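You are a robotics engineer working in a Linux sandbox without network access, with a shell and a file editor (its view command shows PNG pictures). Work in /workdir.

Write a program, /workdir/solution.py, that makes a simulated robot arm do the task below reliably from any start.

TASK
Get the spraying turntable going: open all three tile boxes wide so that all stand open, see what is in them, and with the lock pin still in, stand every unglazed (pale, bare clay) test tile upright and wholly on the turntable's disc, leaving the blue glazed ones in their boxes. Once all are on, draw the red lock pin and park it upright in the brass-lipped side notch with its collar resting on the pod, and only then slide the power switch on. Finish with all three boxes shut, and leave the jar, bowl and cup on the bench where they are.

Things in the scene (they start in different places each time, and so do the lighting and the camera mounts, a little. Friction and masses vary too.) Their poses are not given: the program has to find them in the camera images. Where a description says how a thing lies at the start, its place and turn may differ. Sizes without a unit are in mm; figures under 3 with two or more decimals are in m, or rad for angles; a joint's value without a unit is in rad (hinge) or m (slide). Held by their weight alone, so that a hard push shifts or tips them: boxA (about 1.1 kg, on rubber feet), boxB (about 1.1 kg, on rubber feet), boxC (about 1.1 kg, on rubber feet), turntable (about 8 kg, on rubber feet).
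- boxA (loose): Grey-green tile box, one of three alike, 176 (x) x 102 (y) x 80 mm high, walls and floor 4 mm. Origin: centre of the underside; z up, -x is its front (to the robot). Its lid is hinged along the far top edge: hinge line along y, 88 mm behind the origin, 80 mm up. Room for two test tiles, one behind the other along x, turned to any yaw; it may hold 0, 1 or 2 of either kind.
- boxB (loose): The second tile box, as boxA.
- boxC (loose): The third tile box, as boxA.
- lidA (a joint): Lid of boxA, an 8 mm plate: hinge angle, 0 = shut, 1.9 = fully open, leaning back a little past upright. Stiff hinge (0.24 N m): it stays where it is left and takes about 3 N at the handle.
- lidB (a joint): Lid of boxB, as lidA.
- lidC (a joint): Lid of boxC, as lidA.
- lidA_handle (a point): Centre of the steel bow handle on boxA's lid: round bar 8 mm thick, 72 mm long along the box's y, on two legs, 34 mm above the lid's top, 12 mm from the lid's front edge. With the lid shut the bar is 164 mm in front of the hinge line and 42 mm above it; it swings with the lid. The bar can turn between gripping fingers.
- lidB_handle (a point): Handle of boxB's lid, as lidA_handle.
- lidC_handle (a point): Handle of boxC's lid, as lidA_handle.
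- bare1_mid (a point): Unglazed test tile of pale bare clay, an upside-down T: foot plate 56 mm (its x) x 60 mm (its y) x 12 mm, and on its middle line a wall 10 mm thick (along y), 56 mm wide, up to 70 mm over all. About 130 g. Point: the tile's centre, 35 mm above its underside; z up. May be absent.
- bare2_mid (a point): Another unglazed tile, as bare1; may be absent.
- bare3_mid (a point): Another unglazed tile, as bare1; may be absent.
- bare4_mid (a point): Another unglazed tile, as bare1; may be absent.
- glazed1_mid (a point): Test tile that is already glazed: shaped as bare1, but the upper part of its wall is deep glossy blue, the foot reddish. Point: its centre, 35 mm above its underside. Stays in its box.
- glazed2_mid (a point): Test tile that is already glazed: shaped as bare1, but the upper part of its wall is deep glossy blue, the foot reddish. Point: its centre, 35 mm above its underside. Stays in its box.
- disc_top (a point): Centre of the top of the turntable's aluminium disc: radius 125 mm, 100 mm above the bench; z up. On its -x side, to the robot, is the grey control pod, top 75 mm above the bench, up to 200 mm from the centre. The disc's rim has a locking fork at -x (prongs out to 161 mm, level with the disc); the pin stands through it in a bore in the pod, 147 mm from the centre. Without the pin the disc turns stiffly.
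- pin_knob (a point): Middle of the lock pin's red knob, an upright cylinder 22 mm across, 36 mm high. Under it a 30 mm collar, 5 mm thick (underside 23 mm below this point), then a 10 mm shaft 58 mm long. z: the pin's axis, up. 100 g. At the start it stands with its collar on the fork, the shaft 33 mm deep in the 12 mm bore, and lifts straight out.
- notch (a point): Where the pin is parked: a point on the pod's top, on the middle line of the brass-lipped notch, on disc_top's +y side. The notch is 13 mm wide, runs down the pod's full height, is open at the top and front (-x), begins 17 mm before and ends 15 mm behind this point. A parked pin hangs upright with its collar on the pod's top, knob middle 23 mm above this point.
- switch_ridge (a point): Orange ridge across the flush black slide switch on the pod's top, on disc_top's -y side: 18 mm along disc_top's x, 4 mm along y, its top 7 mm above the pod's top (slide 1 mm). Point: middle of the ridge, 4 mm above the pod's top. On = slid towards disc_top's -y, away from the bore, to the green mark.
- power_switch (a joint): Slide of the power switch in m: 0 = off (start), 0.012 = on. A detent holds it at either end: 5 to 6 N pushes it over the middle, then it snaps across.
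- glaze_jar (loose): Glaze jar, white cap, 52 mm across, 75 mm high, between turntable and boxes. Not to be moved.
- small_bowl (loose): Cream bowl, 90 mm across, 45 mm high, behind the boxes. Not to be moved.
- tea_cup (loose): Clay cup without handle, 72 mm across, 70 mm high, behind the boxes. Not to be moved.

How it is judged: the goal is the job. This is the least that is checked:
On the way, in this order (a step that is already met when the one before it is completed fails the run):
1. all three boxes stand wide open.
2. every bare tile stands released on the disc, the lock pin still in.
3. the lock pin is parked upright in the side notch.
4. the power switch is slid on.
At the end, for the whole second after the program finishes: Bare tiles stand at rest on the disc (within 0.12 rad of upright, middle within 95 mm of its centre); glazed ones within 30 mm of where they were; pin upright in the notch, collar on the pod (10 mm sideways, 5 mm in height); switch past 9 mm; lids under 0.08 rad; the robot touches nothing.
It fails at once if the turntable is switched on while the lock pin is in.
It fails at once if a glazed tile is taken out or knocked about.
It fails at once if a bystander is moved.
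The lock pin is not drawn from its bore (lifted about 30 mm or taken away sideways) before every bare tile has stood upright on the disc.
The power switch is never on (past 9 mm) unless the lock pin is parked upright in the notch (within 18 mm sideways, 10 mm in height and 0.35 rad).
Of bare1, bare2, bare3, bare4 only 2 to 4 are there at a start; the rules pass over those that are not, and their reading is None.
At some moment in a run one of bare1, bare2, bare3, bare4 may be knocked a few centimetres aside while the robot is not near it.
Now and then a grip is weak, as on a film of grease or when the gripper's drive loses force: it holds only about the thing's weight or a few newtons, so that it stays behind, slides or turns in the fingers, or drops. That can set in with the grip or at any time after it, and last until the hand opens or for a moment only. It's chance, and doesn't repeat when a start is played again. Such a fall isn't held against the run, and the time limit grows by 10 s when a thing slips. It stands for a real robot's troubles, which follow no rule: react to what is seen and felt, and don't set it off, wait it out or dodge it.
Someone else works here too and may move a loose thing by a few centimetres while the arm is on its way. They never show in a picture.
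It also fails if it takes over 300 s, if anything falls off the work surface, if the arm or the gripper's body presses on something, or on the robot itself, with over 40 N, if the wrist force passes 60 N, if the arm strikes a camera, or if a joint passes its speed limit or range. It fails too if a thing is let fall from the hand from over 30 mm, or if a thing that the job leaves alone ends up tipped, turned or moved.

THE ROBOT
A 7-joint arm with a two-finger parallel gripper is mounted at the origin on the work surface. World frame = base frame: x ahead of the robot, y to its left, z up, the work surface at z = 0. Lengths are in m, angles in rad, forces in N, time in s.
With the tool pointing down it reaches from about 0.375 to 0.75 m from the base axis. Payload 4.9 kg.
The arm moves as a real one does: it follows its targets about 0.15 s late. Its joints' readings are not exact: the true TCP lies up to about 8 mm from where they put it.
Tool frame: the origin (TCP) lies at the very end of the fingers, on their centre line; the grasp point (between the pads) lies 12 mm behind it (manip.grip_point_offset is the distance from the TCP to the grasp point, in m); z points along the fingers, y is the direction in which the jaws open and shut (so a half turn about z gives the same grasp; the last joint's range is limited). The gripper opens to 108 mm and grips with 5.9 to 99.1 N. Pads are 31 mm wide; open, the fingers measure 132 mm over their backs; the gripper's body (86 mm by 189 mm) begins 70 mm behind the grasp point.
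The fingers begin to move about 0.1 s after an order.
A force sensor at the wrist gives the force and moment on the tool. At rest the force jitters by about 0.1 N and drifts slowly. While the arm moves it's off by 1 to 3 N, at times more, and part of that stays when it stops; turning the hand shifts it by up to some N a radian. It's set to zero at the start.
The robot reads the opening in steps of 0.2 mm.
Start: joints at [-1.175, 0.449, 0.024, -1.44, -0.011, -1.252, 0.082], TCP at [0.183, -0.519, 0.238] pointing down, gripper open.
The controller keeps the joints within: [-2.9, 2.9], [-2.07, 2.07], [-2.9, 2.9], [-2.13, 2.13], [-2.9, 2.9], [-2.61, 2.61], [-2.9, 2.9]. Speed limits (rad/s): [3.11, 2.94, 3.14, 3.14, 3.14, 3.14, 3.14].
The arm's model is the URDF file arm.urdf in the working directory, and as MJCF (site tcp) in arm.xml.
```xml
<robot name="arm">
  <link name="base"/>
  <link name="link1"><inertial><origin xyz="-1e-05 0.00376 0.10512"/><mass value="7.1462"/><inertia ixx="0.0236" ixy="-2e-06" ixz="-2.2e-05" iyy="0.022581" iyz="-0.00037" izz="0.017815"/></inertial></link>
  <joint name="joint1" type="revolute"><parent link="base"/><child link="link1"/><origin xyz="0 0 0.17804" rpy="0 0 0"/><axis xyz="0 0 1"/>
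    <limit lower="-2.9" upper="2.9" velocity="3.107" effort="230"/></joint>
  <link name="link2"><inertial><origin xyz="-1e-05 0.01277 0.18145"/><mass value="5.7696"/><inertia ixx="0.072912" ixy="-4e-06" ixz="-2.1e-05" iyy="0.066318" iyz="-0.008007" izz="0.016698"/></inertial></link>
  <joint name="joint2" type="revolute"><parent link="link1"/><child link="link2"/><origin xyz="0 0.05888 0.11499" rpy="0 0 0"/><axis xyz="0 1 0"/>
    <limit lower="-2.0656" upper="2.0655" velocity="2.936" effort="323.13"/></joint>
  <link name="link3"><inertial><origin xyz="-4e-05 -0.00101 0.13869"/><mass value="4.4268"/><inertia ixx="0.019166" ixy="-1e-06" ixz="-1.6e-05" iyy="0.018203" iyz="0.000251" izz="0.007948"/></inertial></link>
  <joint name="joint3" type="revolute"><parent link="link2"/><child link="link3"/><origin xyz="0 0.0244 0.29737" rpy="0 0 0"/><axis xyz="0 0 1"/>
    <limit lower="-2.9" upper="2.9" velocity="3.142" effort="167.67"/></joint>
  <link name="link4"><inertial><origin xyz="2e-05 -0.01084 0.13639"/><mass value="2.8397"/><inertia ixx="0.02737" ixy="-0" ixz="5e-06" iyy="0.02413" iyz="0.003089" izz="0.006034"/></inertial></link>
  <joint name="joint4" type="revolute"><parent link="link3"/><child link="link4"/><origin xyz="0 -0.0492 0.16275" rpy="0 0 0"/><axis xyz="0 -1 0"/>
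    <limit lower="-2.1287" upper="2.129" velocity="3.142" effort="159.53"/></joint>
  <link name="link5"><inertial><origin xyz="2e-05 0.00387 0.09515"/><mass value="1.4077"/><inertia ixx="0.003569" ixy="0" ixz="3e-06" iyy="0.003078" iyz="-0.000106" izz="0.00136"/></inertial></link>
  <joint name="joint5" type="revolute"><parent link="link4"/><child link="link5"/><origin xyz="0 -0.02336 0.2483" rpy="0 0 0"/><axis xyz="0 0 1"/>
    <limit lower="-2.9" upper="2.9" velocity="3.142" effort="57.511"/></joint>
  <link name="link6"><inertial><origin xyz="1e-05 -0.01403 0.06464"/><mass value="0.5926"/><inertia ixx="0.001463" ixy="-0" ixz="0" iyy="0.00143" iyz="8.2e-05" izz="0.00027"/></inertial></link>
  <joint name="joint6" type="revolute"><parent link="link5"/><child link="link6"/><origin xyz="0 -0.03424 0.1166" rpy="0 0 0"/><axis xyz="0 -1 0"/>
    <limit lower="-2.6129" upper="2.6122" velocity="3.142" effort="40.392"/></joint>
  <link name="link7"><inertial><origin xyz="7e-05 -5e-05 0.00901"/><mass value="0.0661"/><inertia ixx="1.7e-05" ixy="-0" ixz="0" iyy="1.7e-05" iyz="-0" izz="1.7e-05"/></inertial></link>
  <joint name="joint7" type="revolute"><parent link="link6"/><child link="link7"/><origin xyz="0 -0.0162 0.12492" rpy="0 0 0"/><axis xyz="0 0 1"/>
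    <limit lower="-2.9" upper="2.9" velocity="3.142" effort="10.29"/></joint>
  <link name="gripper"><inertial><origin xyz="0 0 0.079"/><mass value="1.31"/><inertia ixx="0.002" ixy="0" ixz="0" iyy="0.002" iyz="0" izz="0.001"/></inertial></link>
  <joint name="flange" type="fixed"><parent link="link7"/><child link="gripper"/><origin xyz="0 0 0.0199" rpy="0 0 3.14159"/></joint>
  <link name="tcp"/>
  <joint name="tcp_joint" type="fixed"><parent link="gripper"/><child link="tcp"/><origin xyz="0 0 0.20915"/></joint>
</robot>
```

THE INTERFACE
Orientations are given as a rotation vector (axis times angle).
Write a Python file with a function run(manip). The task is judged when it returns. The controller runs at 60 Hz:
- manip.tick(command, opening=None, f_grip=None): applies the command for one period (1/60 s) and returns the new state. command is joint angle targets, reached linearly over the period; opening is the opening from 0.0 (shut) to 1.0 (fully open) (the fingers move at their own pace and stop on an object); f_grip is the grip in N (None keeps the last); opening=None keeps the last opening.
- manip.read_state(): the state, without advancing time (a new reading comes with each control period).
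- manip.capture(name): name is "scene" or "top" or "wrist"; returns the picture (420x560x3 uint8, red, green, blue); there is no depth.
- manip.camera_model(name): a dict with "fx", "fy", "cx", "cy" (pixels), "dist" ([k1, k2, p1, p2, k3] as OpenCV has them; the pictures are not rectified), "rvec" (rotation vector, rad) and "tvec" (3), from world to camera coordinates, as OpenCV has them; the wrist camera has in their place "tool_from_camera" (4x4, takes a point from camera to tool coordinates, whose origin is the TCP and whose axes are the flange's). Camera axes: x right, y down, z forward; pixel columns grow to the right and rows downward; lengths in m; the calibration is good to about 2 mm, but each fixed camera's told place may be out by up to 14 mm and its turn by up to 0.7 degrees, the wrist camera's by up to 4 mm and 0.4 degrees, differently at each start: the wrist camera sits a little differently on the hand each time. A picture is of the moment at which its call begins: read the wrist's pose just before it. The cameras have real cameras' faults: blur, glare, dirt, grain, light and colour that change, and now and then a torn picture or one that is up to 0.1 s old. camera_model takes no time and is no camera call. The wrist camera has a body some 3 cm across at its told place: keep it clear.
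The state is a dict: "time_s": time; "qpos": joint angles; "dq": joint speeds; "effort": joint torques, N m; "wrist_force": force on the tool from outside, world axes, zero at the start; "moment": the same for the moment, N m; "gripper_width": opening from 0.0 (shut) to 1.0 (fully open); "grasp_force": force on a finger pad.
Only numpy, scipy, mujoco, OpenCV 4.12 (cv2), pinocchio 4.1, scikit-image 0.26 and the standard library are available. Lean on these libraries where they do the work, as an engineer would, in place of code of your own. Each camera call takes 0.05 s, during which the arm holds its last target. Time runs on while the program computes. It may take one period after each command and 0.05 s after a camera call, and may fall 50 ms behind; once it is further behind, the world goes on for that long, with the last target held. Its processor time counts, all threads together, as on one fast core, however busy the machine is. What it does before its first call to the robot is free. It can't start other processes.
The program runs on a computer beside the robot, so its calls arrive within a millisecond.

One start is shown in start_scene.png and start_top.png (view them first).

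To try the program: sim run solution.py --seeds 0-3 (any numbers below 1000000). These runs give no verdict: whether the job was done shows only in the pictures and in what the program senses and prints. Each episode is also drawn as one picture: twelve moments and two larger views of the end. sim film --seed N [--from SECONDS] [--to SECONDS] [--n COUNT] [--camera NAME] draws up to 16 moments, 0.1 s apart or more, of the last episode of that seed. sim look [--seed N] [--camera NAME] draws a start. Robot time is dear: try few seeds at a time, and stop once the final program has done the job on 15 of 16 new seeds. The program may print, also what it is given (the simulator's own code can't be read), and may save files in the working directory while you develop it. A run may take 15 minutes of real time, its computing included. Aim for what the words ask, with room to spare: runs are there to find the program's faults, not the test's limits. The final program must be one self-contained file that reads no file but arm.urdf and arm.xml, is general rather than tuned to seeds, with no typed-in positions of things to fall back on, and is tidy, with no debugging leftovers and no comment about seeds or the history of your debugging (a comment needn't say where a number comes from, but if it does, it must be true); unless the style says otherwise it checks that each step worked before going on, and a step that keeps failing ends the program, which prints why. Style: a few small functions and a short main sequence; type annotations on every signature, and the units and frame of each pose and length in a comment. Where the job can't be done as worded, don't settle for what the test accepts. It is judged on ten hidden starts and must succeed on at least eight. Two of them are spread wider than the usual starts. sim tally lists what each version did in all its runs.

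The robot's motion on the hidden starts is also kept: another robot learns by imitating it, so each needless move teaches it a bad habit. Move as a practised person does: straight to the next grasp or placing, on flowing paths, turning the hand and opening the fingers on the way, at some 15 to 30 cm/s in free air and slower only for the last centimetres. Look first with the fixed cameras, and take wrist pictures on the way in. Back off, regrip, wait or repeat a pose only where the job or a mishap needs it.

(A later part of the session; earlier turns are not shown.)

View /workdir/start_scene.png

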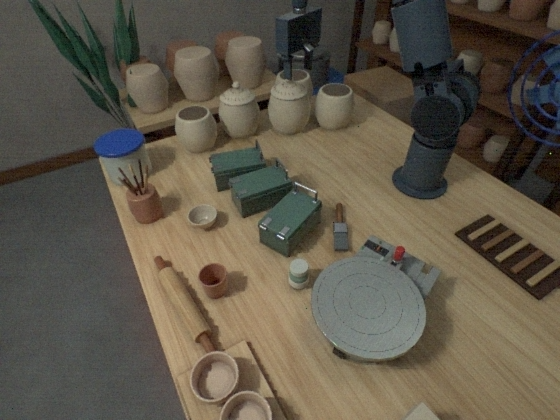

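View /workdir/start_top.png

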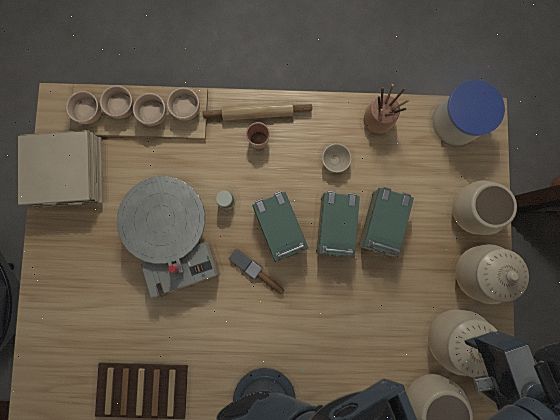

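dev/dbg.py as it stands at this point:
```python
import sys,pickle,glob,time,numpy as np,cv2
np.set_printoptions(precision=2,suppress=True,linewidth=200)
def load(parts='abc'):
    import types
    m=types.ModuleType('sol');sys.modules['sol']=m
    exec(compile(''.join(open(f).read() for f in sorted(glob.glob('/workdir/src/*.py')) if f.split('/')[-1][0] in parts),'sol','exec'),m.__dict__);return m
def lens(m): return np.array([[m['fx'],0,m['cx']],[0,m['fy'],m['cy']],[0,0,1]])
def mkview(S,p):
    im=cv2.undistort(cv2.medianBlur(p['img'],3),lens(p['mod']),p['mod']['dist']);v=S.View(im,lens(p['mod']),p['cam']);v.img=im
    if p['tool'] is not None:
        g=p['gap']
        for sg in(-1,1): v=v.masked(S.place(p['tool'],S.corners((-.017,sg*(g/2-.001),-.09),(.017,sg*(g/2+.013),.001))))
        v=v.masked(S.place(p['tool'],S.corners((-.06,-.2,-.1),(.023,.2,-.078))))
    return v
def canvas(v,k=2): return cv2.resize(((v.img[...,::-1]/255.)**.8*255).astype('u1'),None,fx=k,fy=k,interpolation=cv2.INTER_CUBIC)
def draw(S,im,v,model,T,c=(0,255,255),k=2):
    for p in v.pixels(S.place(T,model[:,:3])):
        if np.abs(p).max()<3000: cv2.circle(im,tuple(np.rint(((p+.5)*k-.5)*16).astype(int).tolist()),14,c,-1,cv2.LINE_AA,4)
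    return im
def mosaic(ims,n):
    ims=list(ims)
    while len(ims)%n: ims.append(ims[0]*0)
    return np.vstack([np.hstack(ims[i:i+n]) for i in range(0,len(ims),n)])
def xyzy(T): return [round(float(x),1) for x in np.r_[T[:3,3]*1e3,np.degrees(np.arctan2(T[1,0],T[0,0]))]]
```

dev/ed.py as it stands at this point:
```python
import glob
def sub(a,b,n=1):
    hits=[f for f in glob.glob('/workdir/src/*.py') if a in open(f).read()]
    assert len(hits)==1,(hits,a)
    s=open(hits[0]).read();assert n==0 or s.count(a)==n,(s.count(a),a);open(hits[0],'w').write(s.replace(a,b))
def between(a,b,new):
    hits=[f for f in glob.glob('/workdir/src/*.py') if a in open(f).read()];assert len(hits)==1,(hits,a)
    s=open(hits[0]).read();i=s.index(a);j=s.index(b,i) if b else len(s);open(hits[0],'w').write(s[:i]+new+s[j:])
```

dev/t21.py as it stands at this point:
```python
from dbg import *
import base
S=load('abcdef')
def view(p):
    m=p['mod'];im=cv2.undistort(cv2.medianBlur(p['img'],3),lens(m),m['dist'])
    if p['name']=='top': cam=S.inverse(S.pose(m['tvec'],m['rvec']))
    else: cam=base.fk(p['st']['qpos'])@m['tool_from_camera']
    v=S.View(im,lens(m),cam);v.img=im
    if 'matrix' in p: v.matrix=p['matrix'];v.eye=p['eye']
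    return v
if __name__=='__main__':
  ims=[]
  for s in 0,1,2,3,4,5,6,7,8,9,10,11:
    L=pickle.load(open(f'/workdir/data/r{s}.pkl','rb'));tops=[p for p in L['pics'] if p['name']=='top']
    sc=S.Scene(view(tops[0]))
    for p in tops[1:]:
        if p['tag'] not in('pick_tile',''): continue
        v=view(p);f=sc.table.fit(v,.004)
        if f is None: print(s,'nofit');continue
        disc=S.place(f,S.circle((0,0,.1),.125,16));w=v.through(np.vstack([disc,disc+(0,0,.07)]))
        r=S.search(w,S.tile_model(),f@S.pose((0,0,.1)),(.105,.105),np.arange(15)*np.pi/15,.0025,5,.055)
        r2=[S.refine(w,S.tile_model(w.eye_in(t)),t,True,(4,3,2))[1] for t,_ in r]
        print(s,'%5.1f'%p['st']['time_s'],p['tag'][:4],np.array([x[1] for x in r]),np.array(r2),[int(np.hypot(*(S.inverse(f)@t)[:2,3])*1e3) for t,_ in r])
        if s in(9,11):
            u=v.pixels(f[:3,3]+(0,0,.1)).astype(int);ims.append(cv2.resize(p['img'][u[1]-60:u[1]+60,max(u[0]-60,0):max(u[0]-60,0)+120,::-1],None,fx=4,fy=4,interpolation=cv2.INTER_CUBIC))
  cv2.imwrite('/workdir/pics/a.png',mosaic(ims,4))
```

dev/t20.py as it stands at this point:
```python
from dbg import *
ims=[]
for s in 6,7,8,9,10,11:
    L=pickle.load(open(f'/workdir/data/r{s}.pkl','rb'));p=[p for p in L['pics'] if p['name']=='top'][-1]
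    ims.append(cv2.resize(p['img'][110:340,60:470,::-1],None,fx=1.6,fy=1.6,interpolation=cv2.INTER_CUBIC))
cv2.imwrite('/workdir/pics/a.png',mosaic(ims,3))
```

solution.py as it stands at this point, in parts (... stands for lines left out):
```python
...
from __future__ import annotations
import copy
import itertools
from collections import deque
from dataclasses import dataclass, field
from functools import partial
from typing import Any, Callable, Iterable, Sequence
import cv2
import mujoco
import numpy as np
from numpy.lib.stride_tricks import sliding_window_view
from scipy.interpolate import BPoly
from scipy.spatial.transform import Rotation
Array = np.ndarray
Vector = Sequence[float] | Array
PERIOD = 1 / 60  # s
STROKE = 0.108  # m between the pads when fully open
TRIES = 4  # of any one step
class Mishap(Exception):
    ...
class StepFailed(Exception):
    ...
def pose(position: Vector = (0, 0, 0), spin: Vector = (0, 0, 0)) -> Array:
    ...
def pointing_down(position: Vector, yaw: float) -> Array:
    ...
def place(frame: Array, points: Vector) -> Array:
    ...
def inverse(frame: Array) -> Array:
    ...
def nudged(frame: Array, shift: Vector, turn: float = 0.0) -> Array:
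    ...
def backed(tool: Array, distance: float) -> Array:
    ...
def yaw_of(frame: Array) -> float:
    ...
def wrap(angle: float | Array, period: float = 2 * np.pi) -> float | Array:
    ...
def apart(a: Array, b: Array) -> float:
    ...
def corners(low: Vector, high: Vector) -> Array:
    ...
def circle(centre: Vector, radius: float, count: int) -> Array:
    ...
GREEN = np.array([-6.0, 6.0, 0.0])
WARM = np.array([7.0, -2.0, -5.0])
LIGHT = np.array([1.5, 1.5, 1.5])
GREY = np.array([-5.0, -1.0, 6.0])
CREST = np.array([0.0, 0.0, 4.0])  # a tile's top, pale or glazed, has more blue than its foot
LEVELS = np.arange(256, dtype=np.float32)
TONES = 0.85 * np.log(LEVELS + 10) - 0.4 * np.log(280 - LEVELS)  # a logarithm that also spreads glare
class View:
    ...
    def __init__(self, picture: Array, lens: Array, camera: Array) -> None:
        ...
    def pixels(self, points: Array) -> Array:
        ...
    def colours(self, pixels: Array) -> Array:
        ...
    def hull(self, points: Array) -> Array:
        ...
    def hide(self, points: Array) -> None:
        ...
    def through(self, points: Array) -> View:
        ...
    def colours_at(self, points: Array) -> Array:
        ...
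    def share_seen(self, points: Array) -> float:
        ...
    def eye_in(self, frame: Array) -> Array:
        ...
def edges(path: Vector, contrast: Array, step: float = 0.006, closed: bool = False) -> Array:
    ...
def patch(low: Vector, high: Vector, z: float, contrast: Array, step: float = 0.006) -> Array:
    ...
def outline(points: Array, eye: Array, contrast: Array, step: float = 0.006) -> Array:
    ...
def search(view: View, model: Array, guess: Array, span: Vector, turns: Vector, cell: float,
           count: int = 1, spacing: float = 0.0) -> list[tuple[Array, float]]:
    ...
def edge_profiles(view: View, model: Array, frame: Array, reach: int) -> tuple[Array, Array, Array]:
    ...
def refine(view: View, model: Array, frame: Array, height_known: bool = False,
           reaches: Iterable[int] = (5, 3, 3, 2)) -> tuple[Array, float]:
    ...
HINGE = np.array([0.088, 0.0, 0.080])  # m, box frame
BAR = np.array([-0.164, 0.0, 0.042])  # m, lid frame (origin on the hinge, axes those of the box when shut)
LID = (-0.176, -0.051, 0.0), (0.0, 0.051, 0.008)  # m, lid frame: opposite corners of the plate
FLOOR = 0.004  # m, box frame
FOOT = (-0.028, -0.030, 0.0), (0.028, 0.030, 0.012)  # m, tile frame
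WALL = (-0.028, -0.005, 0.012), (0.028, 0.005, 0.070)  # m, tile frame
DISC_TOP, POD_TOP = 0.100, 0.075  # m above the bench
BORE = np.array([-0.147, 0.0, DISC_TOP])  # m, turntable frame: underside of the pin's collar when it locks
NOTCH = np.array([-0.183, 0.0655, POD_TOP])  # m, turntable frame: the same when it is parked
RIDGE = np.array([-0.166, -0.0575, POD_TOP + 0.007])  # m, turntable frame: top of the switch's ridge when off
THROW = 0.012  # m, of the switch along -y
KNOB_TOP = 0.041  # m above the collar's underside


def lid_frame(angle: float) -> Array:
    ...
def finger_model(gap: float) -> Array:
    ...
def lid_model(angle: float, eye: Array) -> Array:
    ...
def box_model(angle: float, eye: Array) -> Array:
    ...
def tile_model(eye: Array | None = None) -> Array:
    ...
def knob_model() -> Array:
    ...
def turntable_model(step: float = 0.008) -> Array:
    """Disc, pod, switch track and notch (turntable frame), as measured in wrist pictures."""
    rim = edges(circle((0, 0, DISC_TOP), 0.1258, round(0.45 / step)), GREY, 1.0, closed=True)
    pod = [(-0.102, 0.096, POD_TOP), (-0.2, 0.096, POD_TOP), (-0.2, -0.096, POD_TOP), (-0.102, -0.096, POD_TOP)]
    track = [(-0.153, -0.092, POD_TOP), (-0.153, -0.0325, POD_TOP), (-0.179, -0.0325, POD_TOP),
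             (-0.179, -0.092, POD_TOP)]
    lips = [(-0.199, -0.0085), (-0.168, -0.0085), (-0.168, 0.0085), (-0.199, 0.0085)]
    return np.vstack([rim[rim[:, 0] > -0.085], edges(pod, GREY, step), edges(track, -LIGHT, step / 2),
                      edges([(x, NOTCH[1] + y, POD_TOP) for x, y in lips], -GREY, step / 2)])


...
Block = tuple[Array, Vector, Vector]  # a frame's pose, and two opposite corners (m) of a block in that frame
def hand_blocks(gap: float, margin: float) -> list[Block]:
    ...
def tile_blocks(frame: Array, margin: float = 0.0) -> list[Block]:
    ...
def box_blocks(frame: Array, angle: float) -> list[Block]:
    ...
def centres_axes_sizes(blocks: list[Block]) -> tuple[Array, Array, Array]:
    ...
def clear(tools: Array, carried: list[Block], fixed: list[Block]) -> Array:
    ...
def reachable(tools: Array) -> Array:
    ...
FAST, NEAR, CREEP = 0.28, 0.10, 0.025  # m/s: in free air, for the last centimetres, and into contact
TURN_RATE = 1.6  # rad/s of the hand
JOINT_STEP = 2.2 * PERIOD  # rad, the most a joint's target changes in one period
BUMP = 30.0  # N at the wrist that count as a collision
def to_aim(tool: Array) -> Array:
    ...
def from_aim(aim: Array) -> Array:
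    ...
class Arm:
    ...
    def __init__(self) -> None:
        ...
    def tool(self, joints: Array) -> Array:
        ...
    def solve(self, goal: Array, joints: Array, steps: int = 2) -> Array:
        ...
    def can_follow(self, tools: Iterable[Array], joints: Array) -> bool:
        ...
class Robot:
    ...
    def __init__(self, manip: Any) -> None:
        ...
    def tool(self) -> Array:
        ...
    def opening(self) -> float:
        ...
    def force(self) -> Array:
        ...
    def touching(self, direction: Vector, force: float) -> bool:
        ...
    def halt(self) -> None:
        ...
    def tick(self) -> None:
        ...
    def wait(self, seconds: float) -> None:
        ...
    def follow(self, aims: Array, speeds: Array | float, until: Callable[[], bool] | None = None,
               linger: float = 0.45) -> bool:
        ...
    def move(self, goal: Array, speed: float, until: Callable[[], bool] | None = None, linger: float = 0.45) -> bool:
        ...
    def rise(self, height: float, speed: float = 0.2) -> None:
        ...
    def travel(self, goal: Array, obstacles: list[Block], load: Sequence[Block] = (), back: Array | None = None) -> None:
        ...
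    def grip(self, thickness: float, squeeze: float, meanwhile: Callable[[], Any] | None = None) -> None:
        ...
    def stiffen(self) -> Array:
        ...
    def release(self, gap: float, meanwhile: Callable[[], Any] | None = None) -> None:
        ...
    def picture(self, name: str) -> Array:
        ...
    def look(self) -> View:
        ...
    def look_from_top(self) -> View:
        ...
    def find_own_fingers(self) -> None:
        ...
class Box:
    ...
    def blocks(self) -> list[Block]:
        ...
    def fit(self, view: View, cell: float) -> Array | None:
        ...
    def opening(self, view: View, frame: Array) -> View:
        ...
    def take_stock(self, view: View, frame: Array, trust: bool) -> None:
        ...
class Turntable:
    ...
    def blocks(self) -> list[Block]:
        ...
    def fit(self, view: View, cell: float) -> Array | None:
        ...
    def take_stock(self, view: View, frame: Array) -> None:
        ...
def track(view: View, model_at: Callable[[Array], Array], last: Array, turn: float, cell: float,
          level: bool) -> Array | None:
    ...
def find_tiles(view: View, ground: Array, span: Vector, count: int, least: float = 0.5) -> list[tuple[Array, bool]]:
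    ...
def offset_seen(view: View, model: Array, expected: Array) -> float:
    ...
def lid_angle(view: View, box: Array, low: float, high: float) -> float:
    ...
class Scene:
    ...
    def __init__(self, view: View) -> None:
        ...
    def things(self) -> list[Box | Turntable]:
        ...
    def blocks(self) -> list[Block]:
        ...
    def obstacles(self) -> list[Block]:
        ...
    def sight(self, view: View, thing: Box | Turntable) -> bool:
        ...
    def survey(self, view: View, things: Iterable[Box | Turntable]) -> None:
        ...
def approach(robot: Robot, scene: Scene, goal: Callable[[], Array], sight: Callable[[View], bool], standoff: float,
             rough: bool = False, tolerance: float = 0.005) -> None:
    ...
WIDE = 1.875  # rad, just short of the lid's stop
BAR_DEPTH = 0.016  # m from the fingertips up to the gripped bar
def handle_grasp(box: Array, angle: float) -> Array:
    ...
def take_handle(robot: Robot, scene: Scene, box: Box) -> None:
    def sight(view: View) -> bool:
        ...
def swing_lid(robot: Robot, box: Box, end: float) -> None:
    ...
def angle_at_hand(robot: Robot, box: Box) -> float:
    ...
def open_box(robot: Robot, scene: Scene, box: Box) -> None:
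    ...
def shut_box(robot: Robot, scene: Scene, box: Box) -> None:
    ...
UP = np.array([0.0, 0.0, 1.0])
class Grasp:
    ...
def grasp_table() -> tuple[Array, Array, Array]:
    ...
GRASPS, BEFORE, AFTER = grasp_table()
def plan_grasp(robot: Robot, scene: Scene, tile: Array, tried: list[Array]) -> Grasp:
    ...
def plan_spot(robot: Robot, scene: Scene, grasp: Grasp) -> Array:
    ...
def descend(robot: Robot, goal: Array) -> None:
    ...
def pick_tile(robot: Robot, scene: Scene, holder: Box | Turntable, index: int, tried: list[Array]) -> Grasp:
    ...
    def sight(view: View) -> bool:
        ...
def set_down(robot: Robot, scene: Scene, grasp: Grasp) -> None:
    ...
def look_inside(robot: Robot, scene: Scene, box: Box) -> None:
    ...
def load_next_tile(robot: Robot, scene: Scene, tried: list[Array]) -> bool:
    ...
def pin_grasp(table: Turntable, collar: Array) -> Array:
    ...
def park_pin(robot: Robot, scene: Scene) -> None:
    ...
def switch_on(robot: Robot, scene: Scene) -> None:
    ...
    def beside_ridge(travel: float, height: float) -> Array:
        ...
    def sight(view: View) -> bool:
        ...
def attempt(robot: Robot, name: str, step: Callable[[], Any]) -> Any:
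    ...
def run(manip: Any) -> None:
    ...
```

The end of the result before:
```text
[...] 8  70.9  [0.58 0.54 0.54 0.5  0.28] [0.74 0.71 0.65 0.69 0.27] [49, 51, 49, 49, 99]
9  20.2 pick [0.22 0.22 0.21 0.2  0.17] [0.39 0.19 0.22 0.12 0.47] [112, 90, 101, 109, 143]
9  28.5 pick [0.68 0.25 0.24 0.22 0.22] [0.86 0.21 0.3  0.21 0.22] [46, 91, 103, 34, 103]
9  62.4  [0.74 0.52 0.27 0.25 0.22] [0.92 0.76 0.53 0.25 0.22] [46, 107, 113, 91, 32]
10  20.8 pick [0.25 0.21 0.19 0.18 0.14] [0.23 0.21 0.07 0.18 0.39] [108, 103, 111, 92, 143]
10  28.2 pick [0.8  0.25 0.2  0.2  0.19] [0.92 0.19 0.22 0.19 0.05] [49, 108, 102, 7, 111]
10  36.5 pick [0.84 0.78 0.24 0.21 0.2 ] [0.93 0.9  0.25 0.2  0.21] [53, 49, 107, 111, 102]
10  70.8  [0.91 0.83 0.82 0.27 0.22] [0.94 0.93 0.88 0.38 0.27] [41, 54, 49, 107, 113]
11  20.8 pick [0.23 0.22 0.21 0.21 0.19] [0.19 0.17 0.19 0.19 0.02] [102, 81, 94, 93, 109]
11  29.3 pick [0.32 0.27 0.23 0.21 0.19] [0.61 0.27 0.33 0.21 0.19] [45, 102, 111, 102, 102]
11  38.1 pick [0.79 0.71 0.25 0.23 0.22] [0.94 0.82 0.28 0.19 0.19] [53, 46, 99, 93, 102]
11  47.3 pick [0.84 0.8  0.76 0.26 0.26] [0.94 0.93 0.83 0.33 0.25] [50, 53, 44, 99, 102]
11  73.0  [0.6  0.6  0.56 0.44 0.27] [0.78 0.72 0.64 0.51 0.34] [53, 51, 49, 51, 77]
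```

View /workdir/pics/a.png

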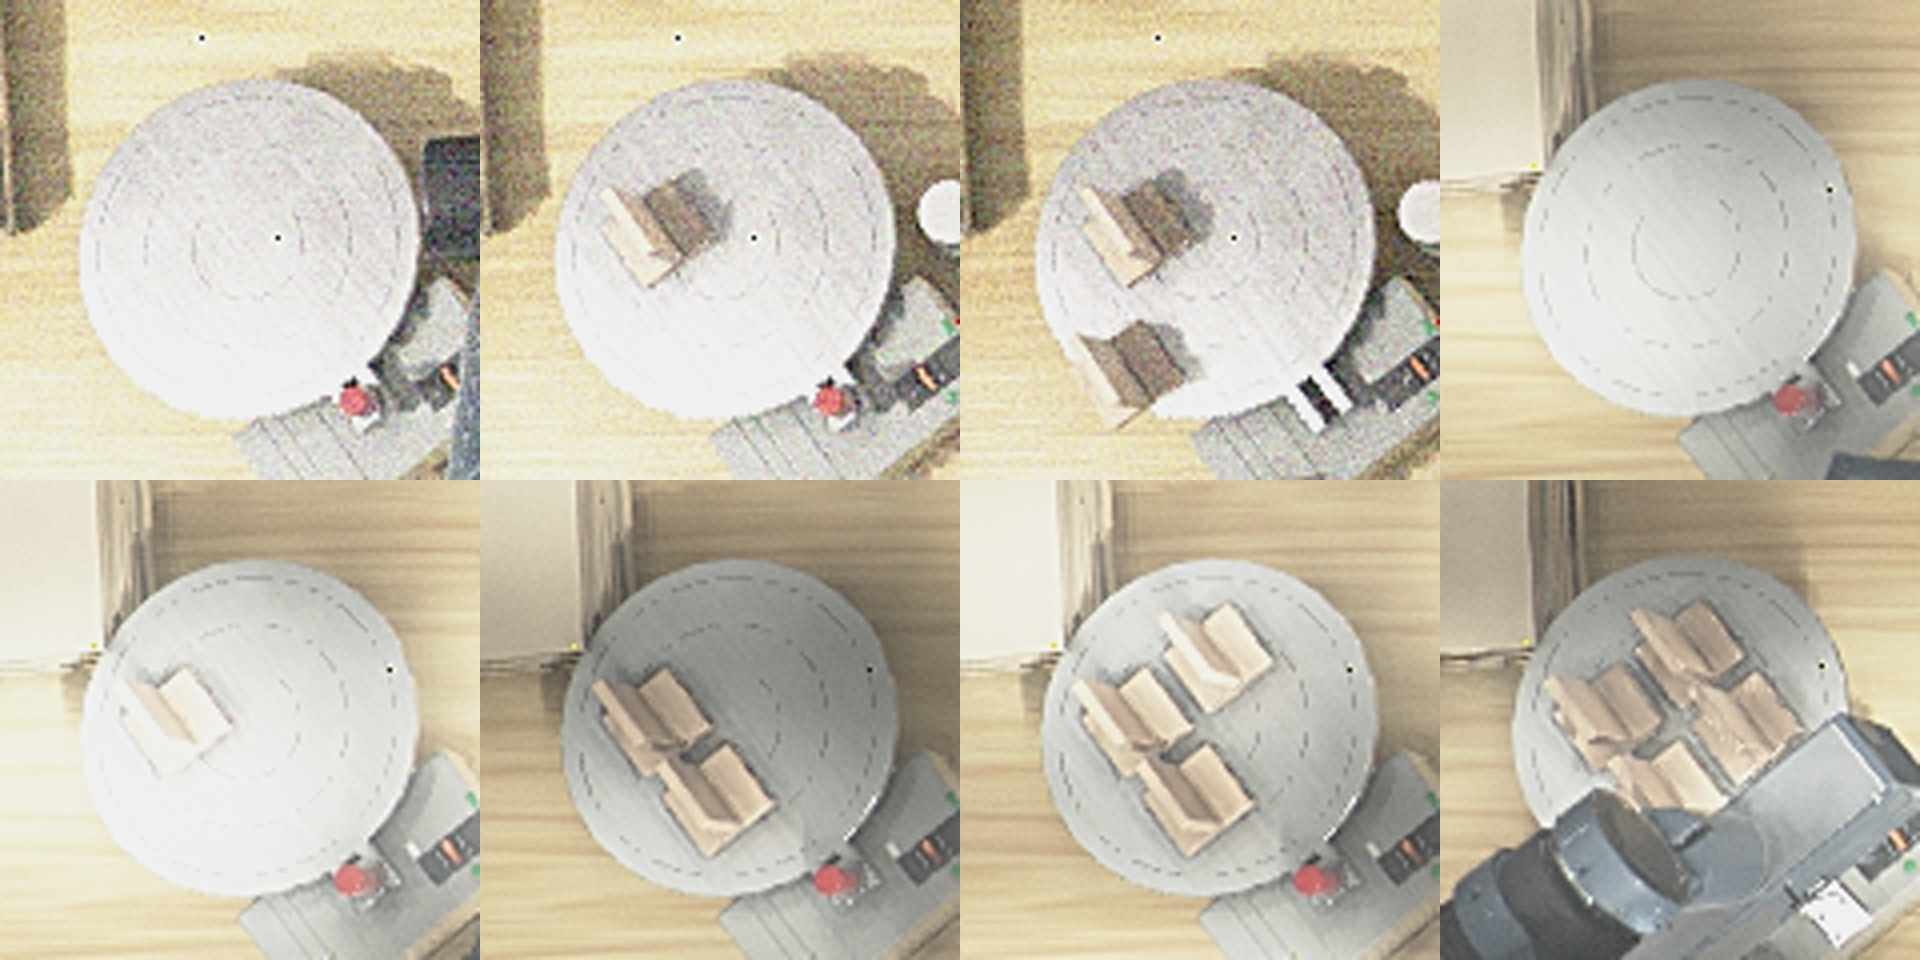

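```bash
cd /workdir && python3 dev/show.py 10 tk 54.2 55.6 4; python3 dev/show.py 10 tk 15.6 16.4 4; cat > dev/t22.py <<'E'
from dbg import *
import re
for kind in 'top','wrist':
  R=[]
  for s in range(4,12):
    L=pickle.load(open(f'/workdir/data/r{s}.pkl','rb'))
    for p in L['pics']:
        if p['name']==kind: R+=[(s,p['st']['time_s'],max(f[4]),min(f[4]),f[3]) for f in p['fits'] if f[5]=='find_tiles']
  R=np.array(R);print(kind,len(R));print(R[np.argsort(R[:,4])[:8]]);print('min of first',np.sort(R[:,2])[:6],'second',np.sort(R[:,3]).round(2).tolist())
for s in range(4,12):
    L=pickle.load(open(f'/workdir/data/r{s}.pkl','rb'))
    print(s,[(round(p['fits'][-1][3],2),round(p['fits'][-1][2][2,3]*1e3,1)) for p in L['pics'] if p['name']=='wrist' and p['tag'].startswith(('set_down','park'))])
E
cd dev; python3 t22.py; python3 show.py 10 pics | head -1;  python3 show.py 10 ev 41 44
```

```text
54.21 [ 761.3 -154.3  214.3] [ 760.2 -153.8  223.6] F [ 1.3  0.1 -0.3] w21.0/21 g0.0 shut_box/take_handle
54.27 [ 761.5 -154.4  212.2] [ 760.7 -154.   218.8] F [ 0.7 -0.1  0.1] w21.0/21 g0.0 shut_box/take_handle
54.34 [ 761.6 -154.4  211.4] [ 761.  -154.2  215.2] F [ 0.3  0.2 -0.6] w21.0/0 g0.0 shut_box/take_handle
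54.41 [ 761.6 -154.4  211.3] [ 761.2 -154.4  212.8] F [ 0.2 -0.6 -0.2] w21.0/0 g0.0 shut_box/take_handle
54.48 [ 761.6 -154.4  211.3] [ 761.4 -154.6  211.9] F [-0.1 -0.7 -0.2] w16.6/0 g0.0 shut_box/take_handle
54.54 [ 761.6 -154.4  211.3] [ 761.6 -154.7  211.7] F [ 0.7 -0.9  1. ] w8.8/0 g2.2 shut_box/take_handle
54.61 [ 761.6 -154.4  211.3] [ 761.9 -154.9  211.8] F [ 0.1 -0.2  1.4] w7.8/0 g12.0 shut_box/take_handle
54.67 [ 761.2 -154.2  211.7] [ 761.8 -154.9  211.8] F [ 1.2 -0.5  1.7] w7.8/0 g12.0 shut_box/swing_lid
54.74 [ 758.9 -153.2  213.1] [ 761.8 -154.9  211.7] F [ 2.2 -0.8  3.7] w7.8/0 g12.0 shut_box/swing_lid
54.81 [ 753.7 -150.9  216.2] [ 761.7 -154.9  211.8] F [ 5.9 -2.1  5.4] w7.8/0 g12.0 shut_box/swing_lid
54.88 [ 745.6 -147.3  220.7] [ 759.8 -154.1  212.9] F [ 8.5 -2.9  8.5] w7.8/0 g12.0 shut_box/swing_lid
54.94 [ 736.6 -143.2  225.4] [ 755.2 -152.1  215.7] F [ 9.2 -2.8  9.1] w7.8/0 g12.0 shut_box/swing_lid
55.01 [ 729.2 -139.9  229.1] [ 747.7 -148.9  219.8] F [ 7.  -2.6  7.5] w7.8/0 g12.0 shut_box/swing_lid
55.08 [ 723.7 -137.5  231.3] [ 738.8 -144.9  224.2] F [ 2.3 -2.1  1.1] w7.8/0 g12.0 shut_box/swing_lid
55.14 [ 718.8 -135.4  232.5] [ 730.5 -141.3  227.7] F [-0.  -2.3 -3.5] w7.8/0 g12.0 shut_box/swing_lid
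55.21 [ 712.1 -132.7  233.5] [ 724.4 -138.5  229.9] F [ 0.3 -2.2 -3.4] w7.8/0 g12.0 shut_box/swing_lid
55.27 [ 702.9 -128.7  234.6] [ 719.1 -136.3  231.3] F [ 2.7 -2.6  2.6] w7.8/0 g12.0 shut_box/swing_lid
55.34 [ 691.7 -123.9  235.7] [ 712.9 -133.8  232.6] F [ 4.5 -2.1  5.2] w7.8/0 g12.0 shut_box/swing_lid
55.41 [ 679.9 -118.7  236.2] [ 704.3 -130.1  233.9] F [ 3.8 -1.7  6.6] w7.8/0 g12.0 shut_box/swing_lid
55.48 [ 668.2 -113.6  235.6] [ 693.5 -125.4  234.9] F [ 2.6 -1.7  3.3] w7.8/0 g12.0 shut_box/swing_lid
55.54 [ 656.8 -108.6  234. ] [ 681.8 -120.3  235.2] F [ 1.9 -2.3  2.3] w7.8/0 g12.0 shut_box/swing_lid
15.61 [ 705.4 -127.7  234.6] [ 679.9 -116.4  238. ] F [-1.7  0.6  2.6] w7.8/0 g12.0 open_box/swing_lid
15.68 [ 717.1 -132.8  232.3] [ 691.5 -121.4  237.9] F [-2.5  0.5  3.2] w7.8/0 g12.0 open_box/swing_lid
15.74 [ 728.6 -137.8  229. ] [ 703.2 -126.4  236.8] F [-1.7  0.5  2.3] w7.8/0 g12.0 open_box/swing_lid
15.81 [ 739.9 -142.7  224.8] [ 715.  -131.5  234.6] F [-0.9  0.6  1.5] w7.8/0 g12.0 open_box
15.88 [ 750.  -147.   220.2] [ 726.5 -136.5  231.5] F [0.  0.9 2.1] w7.8/0 g12.0 open_box
15.94 [ 757.6 -150.3  216.3] [ 737.5 -141.3  227.3] F [0.  0.8 2.4] w7.8/0 g12.0 open_box
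16.01 [ 762.1 -152.2  214. ] [ 747.5 -145.6  222.7] F [1.4 0.5 4. ] w7.8/0 g12.0 open_box
16.07 [ 763.8 -152.8  213.3] [ 755.2 -149.   218.4] F [2.6 0.  5.1] w7.8/0 g12.0 open_box
16.14 [ 764.1 -152.9  213.5] [ 760.2 -151.1  215.4] F [2.9 0.  4.7] w7.8/0 g12.0 open_box
16.21 [ 764.1 -152.9  213.7] [ 762.5 -151.9  214. ] F [ 1.9 -0.5  3.4] w7.8/20 g12.0 open_box
16.32 [ 764.1 -152.9  213.7] [ 762.9 -152.6  214. ] F [ 0.6 -0.4 -0.2] w9.3/20 g0.0 open_box
16.39 [ 764.1 -152.8  214. ] [ 763.3 -153.4  214.8] F [ 0.4 -0.5  0.1] w15.6/20 g0.0 open_box
top 133
[[11.   33.8   0.75  0.57  0.65]
 [11.   42.93  0.75  0.6   0.65]
 [11.   52.1   0.81  0.61  0.65]
 [ 7.   16.45  0.77  0.74  0.65]
 [ 8.   45.44  0.55  0.52  0.65]
 [ 7.   16.45  0.77  0.74  0.67]
 [ 7.   24.52  0.73  0.69  0.67]
 [ 7.   31.7   0.77  0.72  0.67]]
min of first [0.55 0.55 0.55 0.57 0.57 0.61] second [0.11, 0.12, 0.17, 0.17, 0.18, 0.18, 0.18, 0.18, 0.19, 0.2, 0.21, 0.21, 0.21, 0.22, 0.24, 0.24, 0.24, 0.24, 0.24, 0.24, 0.24, 0.25, 0.25, 0.25, 0.25, 0.26, 0.26, 0.26, 0.28, 0.52, 0.52, 0.52, 0.53, 0.53, 0.56, 0.56, 0.57, 0.57, 0.57, 0.57, 0.57, 0.57, 0.58, 0.58, 0.6, 0.6, 0.61, 0.61, 0.61, 0.61, 0.64, 0.64, 0.64, 0.64, 0.64, 0.64, 0.65, 0.65, 0.67, 0.67, 0.68, 0.68, 0.68, 0.68, 0.68, 0.68, 0.68, 0.68, 0.68, 0.68, 0.69, 0.69, 0.69, 0.69, 0.69, 0.69, 0.69, 0.7, 0.7, 0.7, 0.7, 0.7, 0.71, 0.71, 0.71, 0.71, 0.72, 0.72, 0.72, 0.72, 0.72, 0.72, 0.72, 0.72, 0.73, 0.73, 0.74, 0.74, 0.74, 0.74, 0.75, 0.75, 0.75, 0.75, 0.76, 0.76, 0.76, 0.76, 0.76, 0.77, 0.77, 0.77, 0.77, 0.77, 0.78, 0.78, 0.78, 0.78, 0.78, 0.78, 0.78, 0.8, 0.82, 0.84, 0.84, 0.84, 0.84, 0.84, 0.84, 0.85, 0.85, 0.85, 0.85]
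wrist 39
[[11.   46.12  0.61  0.61  0.52]
 [ 6.   36.08  0.63  0.63  0.52]
 [ 6.   19.89  0.82  0.82  0.56]
 [ 9.   19.02  0.82  0.82  0.59]
 [ 4.   19.77  0.61  0.61  0.61]
 [ 6.   27.79  0.86  0.86  0.63]
 [10.   27.01  0.66  0.66  0.64]
 [11.   17.95  0.9   0.83  0.65]]
min of first [0.59 0.61 0.61 0.63 0.66 0.72] second [0.25, 0.26, 0.59, 0.61, 0.61, 0.63, 0.66, 0.68, 0.68, 0.68, 0.68, 0.72, 0.72, 0.76, 0.77, 0.78, 0.78, 0.78, 0.81, 0.82, 0.82, 0.82, 0.83, 0.83, 0.83, 0.83, 0.84, 0.85, 0.86, 0.86, 0.86, 0.87, 0.87, 0.89, 0.89, 0.89, 0.9, 0.9, 0.9]
4 [(0.5, np.float64(-1.2)), (0.79, np.float64(2.2)), (0.79, np.float64(2.9))]
5 [(0.12, np.float64(0.4)), (0.53, np.float64(0.4)), (0.43, np.float64(0.4)), (0.77, np.float64(1.3)), (0.76, np.float64(1.8))]
6 [(0.28, np.float64(1.4)), (0.43, np.float64(1.4)), (0.6, np.float64(1.4)), (0.7, np.float64(-5.0)), (0.62, np.float64(1.2)), (0.68, np.float64(2.4))]
7 [(0.5, np.float64(3.7)), (0.39, np.float64(3.7)), (0.47, np.float64(3.7)), (0.16, np.float64(3.7)), (0.53, np.float64(0.2)), (0.67, np.float64(1.1))]
8 [(0.5, np.float64(0.0)), (0.68, np.float64(-5.4)), (0.71, np.float64(-5.4)), (0.5, np.float64(-5.4)), (0.53, np.float64(0.8)), (0.68, np.float64(2.3))]
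9 [(0.46, np.float64(4.6)), (0.35, np.float64(4.6)), (0.19, np.float64(4.6)), (0.66, np.float64(2.1))]
10 [(0.6, np.float64(-1.9)), (0.5, np.float64(-1.9)), (0.5, np.float64(-1.9)), (0.44, np.float64(1.8)), (0.63, np.float64(1.9))]
11 [(0.56, np.float64(-0.2)), (0.45, np.float64(-0.2)), (0.33, np.float64(-0.2)), (0.35, np.float64(-0.2)), (0.58, np.float64(0.4)), (0.69, np.float64(1.2))]
 41.52    pic21 top fit n=171 (382.1 -335.9 -4.2 -59.9) score [0.63] agree 0.74
 41.52 find_tiles ->  [4 ms]
 41.52    pic21 top fit n=171 (497.5 -240.5 0.6 -37.0) score [0.66] agree 0.80
 41.52    pic21 top fit n=72 (528.5 -264.6 4.6 -26.6) score [0.77, 0.76] agree 0.88
 41.52    pic21 top fit n=72 (463.1 -212.4 4.6 96.3) score [0.77, 0.76] agree 0.88
 41.52 find_tiles -> (39.2 -0.5 -0.0 10.3)G (-44.4 1.8 -0.0 133.3)G [8 ms]
 41.52    pic21 top fit n=172 (601.4 -90.0 0.3 -24.0) score [0.64] agree 0.79
 41.52 find_tiles ->  [4 ms]
 42.81    pic22 wrist fit n=146 (560.7 277.6 1.4 41.7) score [0.38] agree 0.52
 42.81    pic22 wrist fit n=146 (565.1 274.2 1.8 39.7) score [0.38] agree 0.44
 43.09    pic23 wrist fit n=146 (564.5 274.4 1.3 40.0) score [0.54] agree 0.53
 43.09    pic23 wrist fit n=146 (562.0 276.0 1.9 41.0) score [0.54] agree 0.63
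```

```bash
cd /workdir/dev && python3 - <<'E'
from ed import *
sub('0.1258','0.124');sub('NOTCH = np.array([-0.183, 0.0655,','NOTCH = np.array([-0.183, 0.065,')
sub('lips = [(-0.199, -0.0085), (-0.168, -0.0085), (-0.168, 0.0085), (-0.199, 0.0085)]','lips = [(-0.199, -0.0095), (-0.168, -0.0095), (-0.168, 0.0095), (-0.199, 0.0095)]')
E
cat > t23.py <<'E'
from t21 import *
def wview(p):
    v=view(p);T=base.fk(p['st']['qpos']);g=p['st']['gripper_width']*.108
    for _,lo,hi in S.hand_blocks(g,.002)[2:]+[(None,(-0.06,-0.2,-0.1),(0.023,0.2,-0.078))]: v.hide(S.place(T,S.corners(lo,hi)))
    return v
if __name__=='__main__':
  ims=[]
  for s in range(4,12):
    L=pickle.load(open(f'/workdir/data/r{s}.pkl','rb'))
    ps=[p for p in L['pics'] if p['name']=='wrist' and p['tag'].startswith(('set_down','park','switch'))][:8]
    ref=[p for p in ps if p['tag'].startswith('park')][-1]['fits'][-1][2];print('seed',s)
    for p in ps:
        v=wview(p);t=S.Turntable(p['fits'][-1][1] if len(p['fits'])>1 else S.nudged(ref,(.004,-.003,0)));f=t.fit(v,.0025)
        M=S.turntable_model();seen=v.share_seen(S.place(ref,M[M[:,2]<.1,:3]))
        print('  ',p['tag'][:9],'pod %.2f'%seen,None if f is None else (xyzy(S.inverse(ref)@f),'%.2f'%S.refine(v,M if seen>.4 else M[M[:,2]>=.1],f,True,(2,))[1]))
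        if s in(10,7) and f is not None and len(ims)<8 and not p['tag'].startswith('sw'): ims.append(draw(S,canvas(v,1.7),v,M,f,k=1.7)[:560])
  cv2.imwrite('/workdir/pics/a.png',mosaic(ims[-6:],2))
E
python3 t23.py
```

View /workdir/pics/a.png

```text
seed 4
   set_down pod 0.00 ([-0.8, -0.5, -4.2, -1.1], '0.79')
   park_pin/ pod 0.91 ([-0.2, 0.4, -0.6, 0.0], '0.85')
   park_pin/ pod 0.84 ([-0.0, -0.2, -0.3, -0.1], '0.88')
   switch_on pod 0.86 ([0.4, -1.2, -0.2, -0.3], '0.73')
   switch_on pod 0.66 ([1.1, -1.8, -0.2, -0.5], '0.69')
   switch_on pod 0.77 ([1.1, -1.9, -0.2, -0.6], '0.73')
seed 5
   set_down pod 0.00 ([0.6, -0.5, -1.4, -1.3], '0.47')
   set_down pod 0.00 ([-3.3, -1.5, -1.4, -1.3], '0.66')
   park_pin/ pod 0.23 None
   park_pin/ pod 0.79 ([-0.2, -0.6, -0.6, -0.1], '0.90')
   park_pin/ pod 0.79 ([-0.2, -0.4, -0.6, -0.1], '0.90')
   switch_on pod 0.86 ([0.4, -1.0, -0.1, -0.1], '0.80')
   switch_on pod 0.85 ([0.5, -1.0, -0.0, -0.1], '0.84')
   switch_on pod 0.84 ([0.5, -0.9, -0.0, -0.1], '0.88')
seed 6
   set_down pod 0.00 ([0.5, 0.6, -1.0, -0.5], '0.62')
   set_down pod 0.06 None
   set_down pod 0.00 ([-1.1, -3.1, -1.0, -0.5], '0.60')
   set_down pod 0.88 ([-1.3, -3.7, -5.4, -0.9], '0.65')
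   park_pin/ pod 0.65 ([-0.1, -1.1, -0.5, -0.2], '0.80')
   park_pin/ pod 0.81 ([0.0, -0.9, -0.2, -0.2], '0.88')
   switch_on pod 0.86 ([0.9, -2.4, 0.1, -0.6], '0.65')
   switch_on pod 0.84 ([1.9, -1.1, 7.8, -0.4], '0.68')
seed 7
   set_down pod 0.00 ([0.5, 2.1, 2.6, -0.1], '0.50')
   set_down pod 0.00 ([-5.2, 1.9, 2.6, 0.0], '0.47')
   set_down pod 0.00 ([-1.2, -1.4, 2.6, 0.1], '0.47')
   set_down pod 0.01 None
   park_pin/ pod 0.48 ([0.3, -1.3, -1.1, -0.5], '0.60')
   park_pin/ pod 0.80 ([0.1, -0.2, 0.0, -0.1], '0.77')
   switch_on pod 0.86 ([1.0, 0.3, 1.9, -0.0], '0.65')
   switch_on pod 0.68 ([1.4, -0.4, 0.6, -0.2], '0.66')
seed 8
   set_down pod 0.00 ([-0.0, -0.6, -2.3, -1.6], '0.62')
   set_down pod 0.70 ([-0.8, -1.2, -5.6, -0.3], '0.76')
   set_down pod 0.00 ([-0.4, -3.7, -0.0, 0.1], '0.41')
   set_down pod 0.00 ([-1.9, -6.1, -0.0, 0.1], '0.50')
   park_pin/ pod 0.44 ([0.0, -1.4, -2.4, -0.4], '0.60')
   park_pin/ pod 0.78 ([-0.0, -0.3, -0.4, -0.1], '0.84')
   switch_on pod 0.86 ([0.6, -0.6, 0.4, -0.3], '0.68')
   switch_on pod 0.82 ([0.9, -0.9, -0.4, -0.4], '0.73')
seed 9
   set_down pod 0.00 ([0.5, -3.1, 2.5, -1.1], '0.54')
   set_down pod 0.07 ([0.6, -3.2, -0.0, 0.0], '0.44')
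   park_pin/ pod 0.37 ([-6.1, -4.0, -0.0, 0.0], '0.52')
   park_pin/ pod 0.81 ([-0.0, 0.1, -0.1, 0.0], '0.85')
   switch_on pod 0.86 ([0.4, -0.5, 0.9, -0.1], '0.64')
   switch_on pod 0.67 ([0.8, -1.3, 1.0, -0.4], '0.68')
   switch_on pod 0.84 ([0.6, -0.9, 1.0, -0.2], '0.71')
seed 10
   set_down pod 0.40 ([-0.0, -0.8, -2.4, -0.7], '0.67')
   set_down pod 0.00 ([-1.8, 0.2, -3.8, -0.4], '0.63')
   set_down pod 0.00 ([0.5, -0.7, -3.8, -0.4], '0.69')
   park_pin/ pod 0.46 ([-0.5, -0.5, -2.2, -0.2], '0.57')
   park_pin/ pod 0.78 ([-0.1, -0.1, -0.3, -0.0], '0.77')
   switch_on pod 0.88 ([1.0, -1.2, 1.9, -0.3], '0.68')
   switch_on pod 0.85 ([1.6, -1.9, 2.3, -0.4], '0.73')
   switch_on pod 0.85 ([1.4, -1.4, 2.6, -0.3], '0.70')
seed 11
   set_down pod 0.00 ([-0.2, -1.4, -1.4, -1.1], '0.62')
   set_down pod 0.00 ([-3.1, -0.8, -1.4, -1.0], '0.58')
   set_down pod 0.00 ([-0.2, -3.4, -1.4, -0.8], '0.64')
   set_down pod 0.00 ([-3.1, -4.0, -0.0, 0.2], '0.42')
   park_pin/ pod 0.46 ([0.3, -1.4, -1.3, -0.5], '0.67')
   park_pin/ pod 0.82 ([0.0, -0.1, -0.0, -0.0], '0.83')
   switch_on pod 0.86 ([0.2, -0.1, -0.1, -0.1], '0.69')
   switch_on pod 0.85 ([0.6, -0.3, -0.4, -0.2], '0.64')
```

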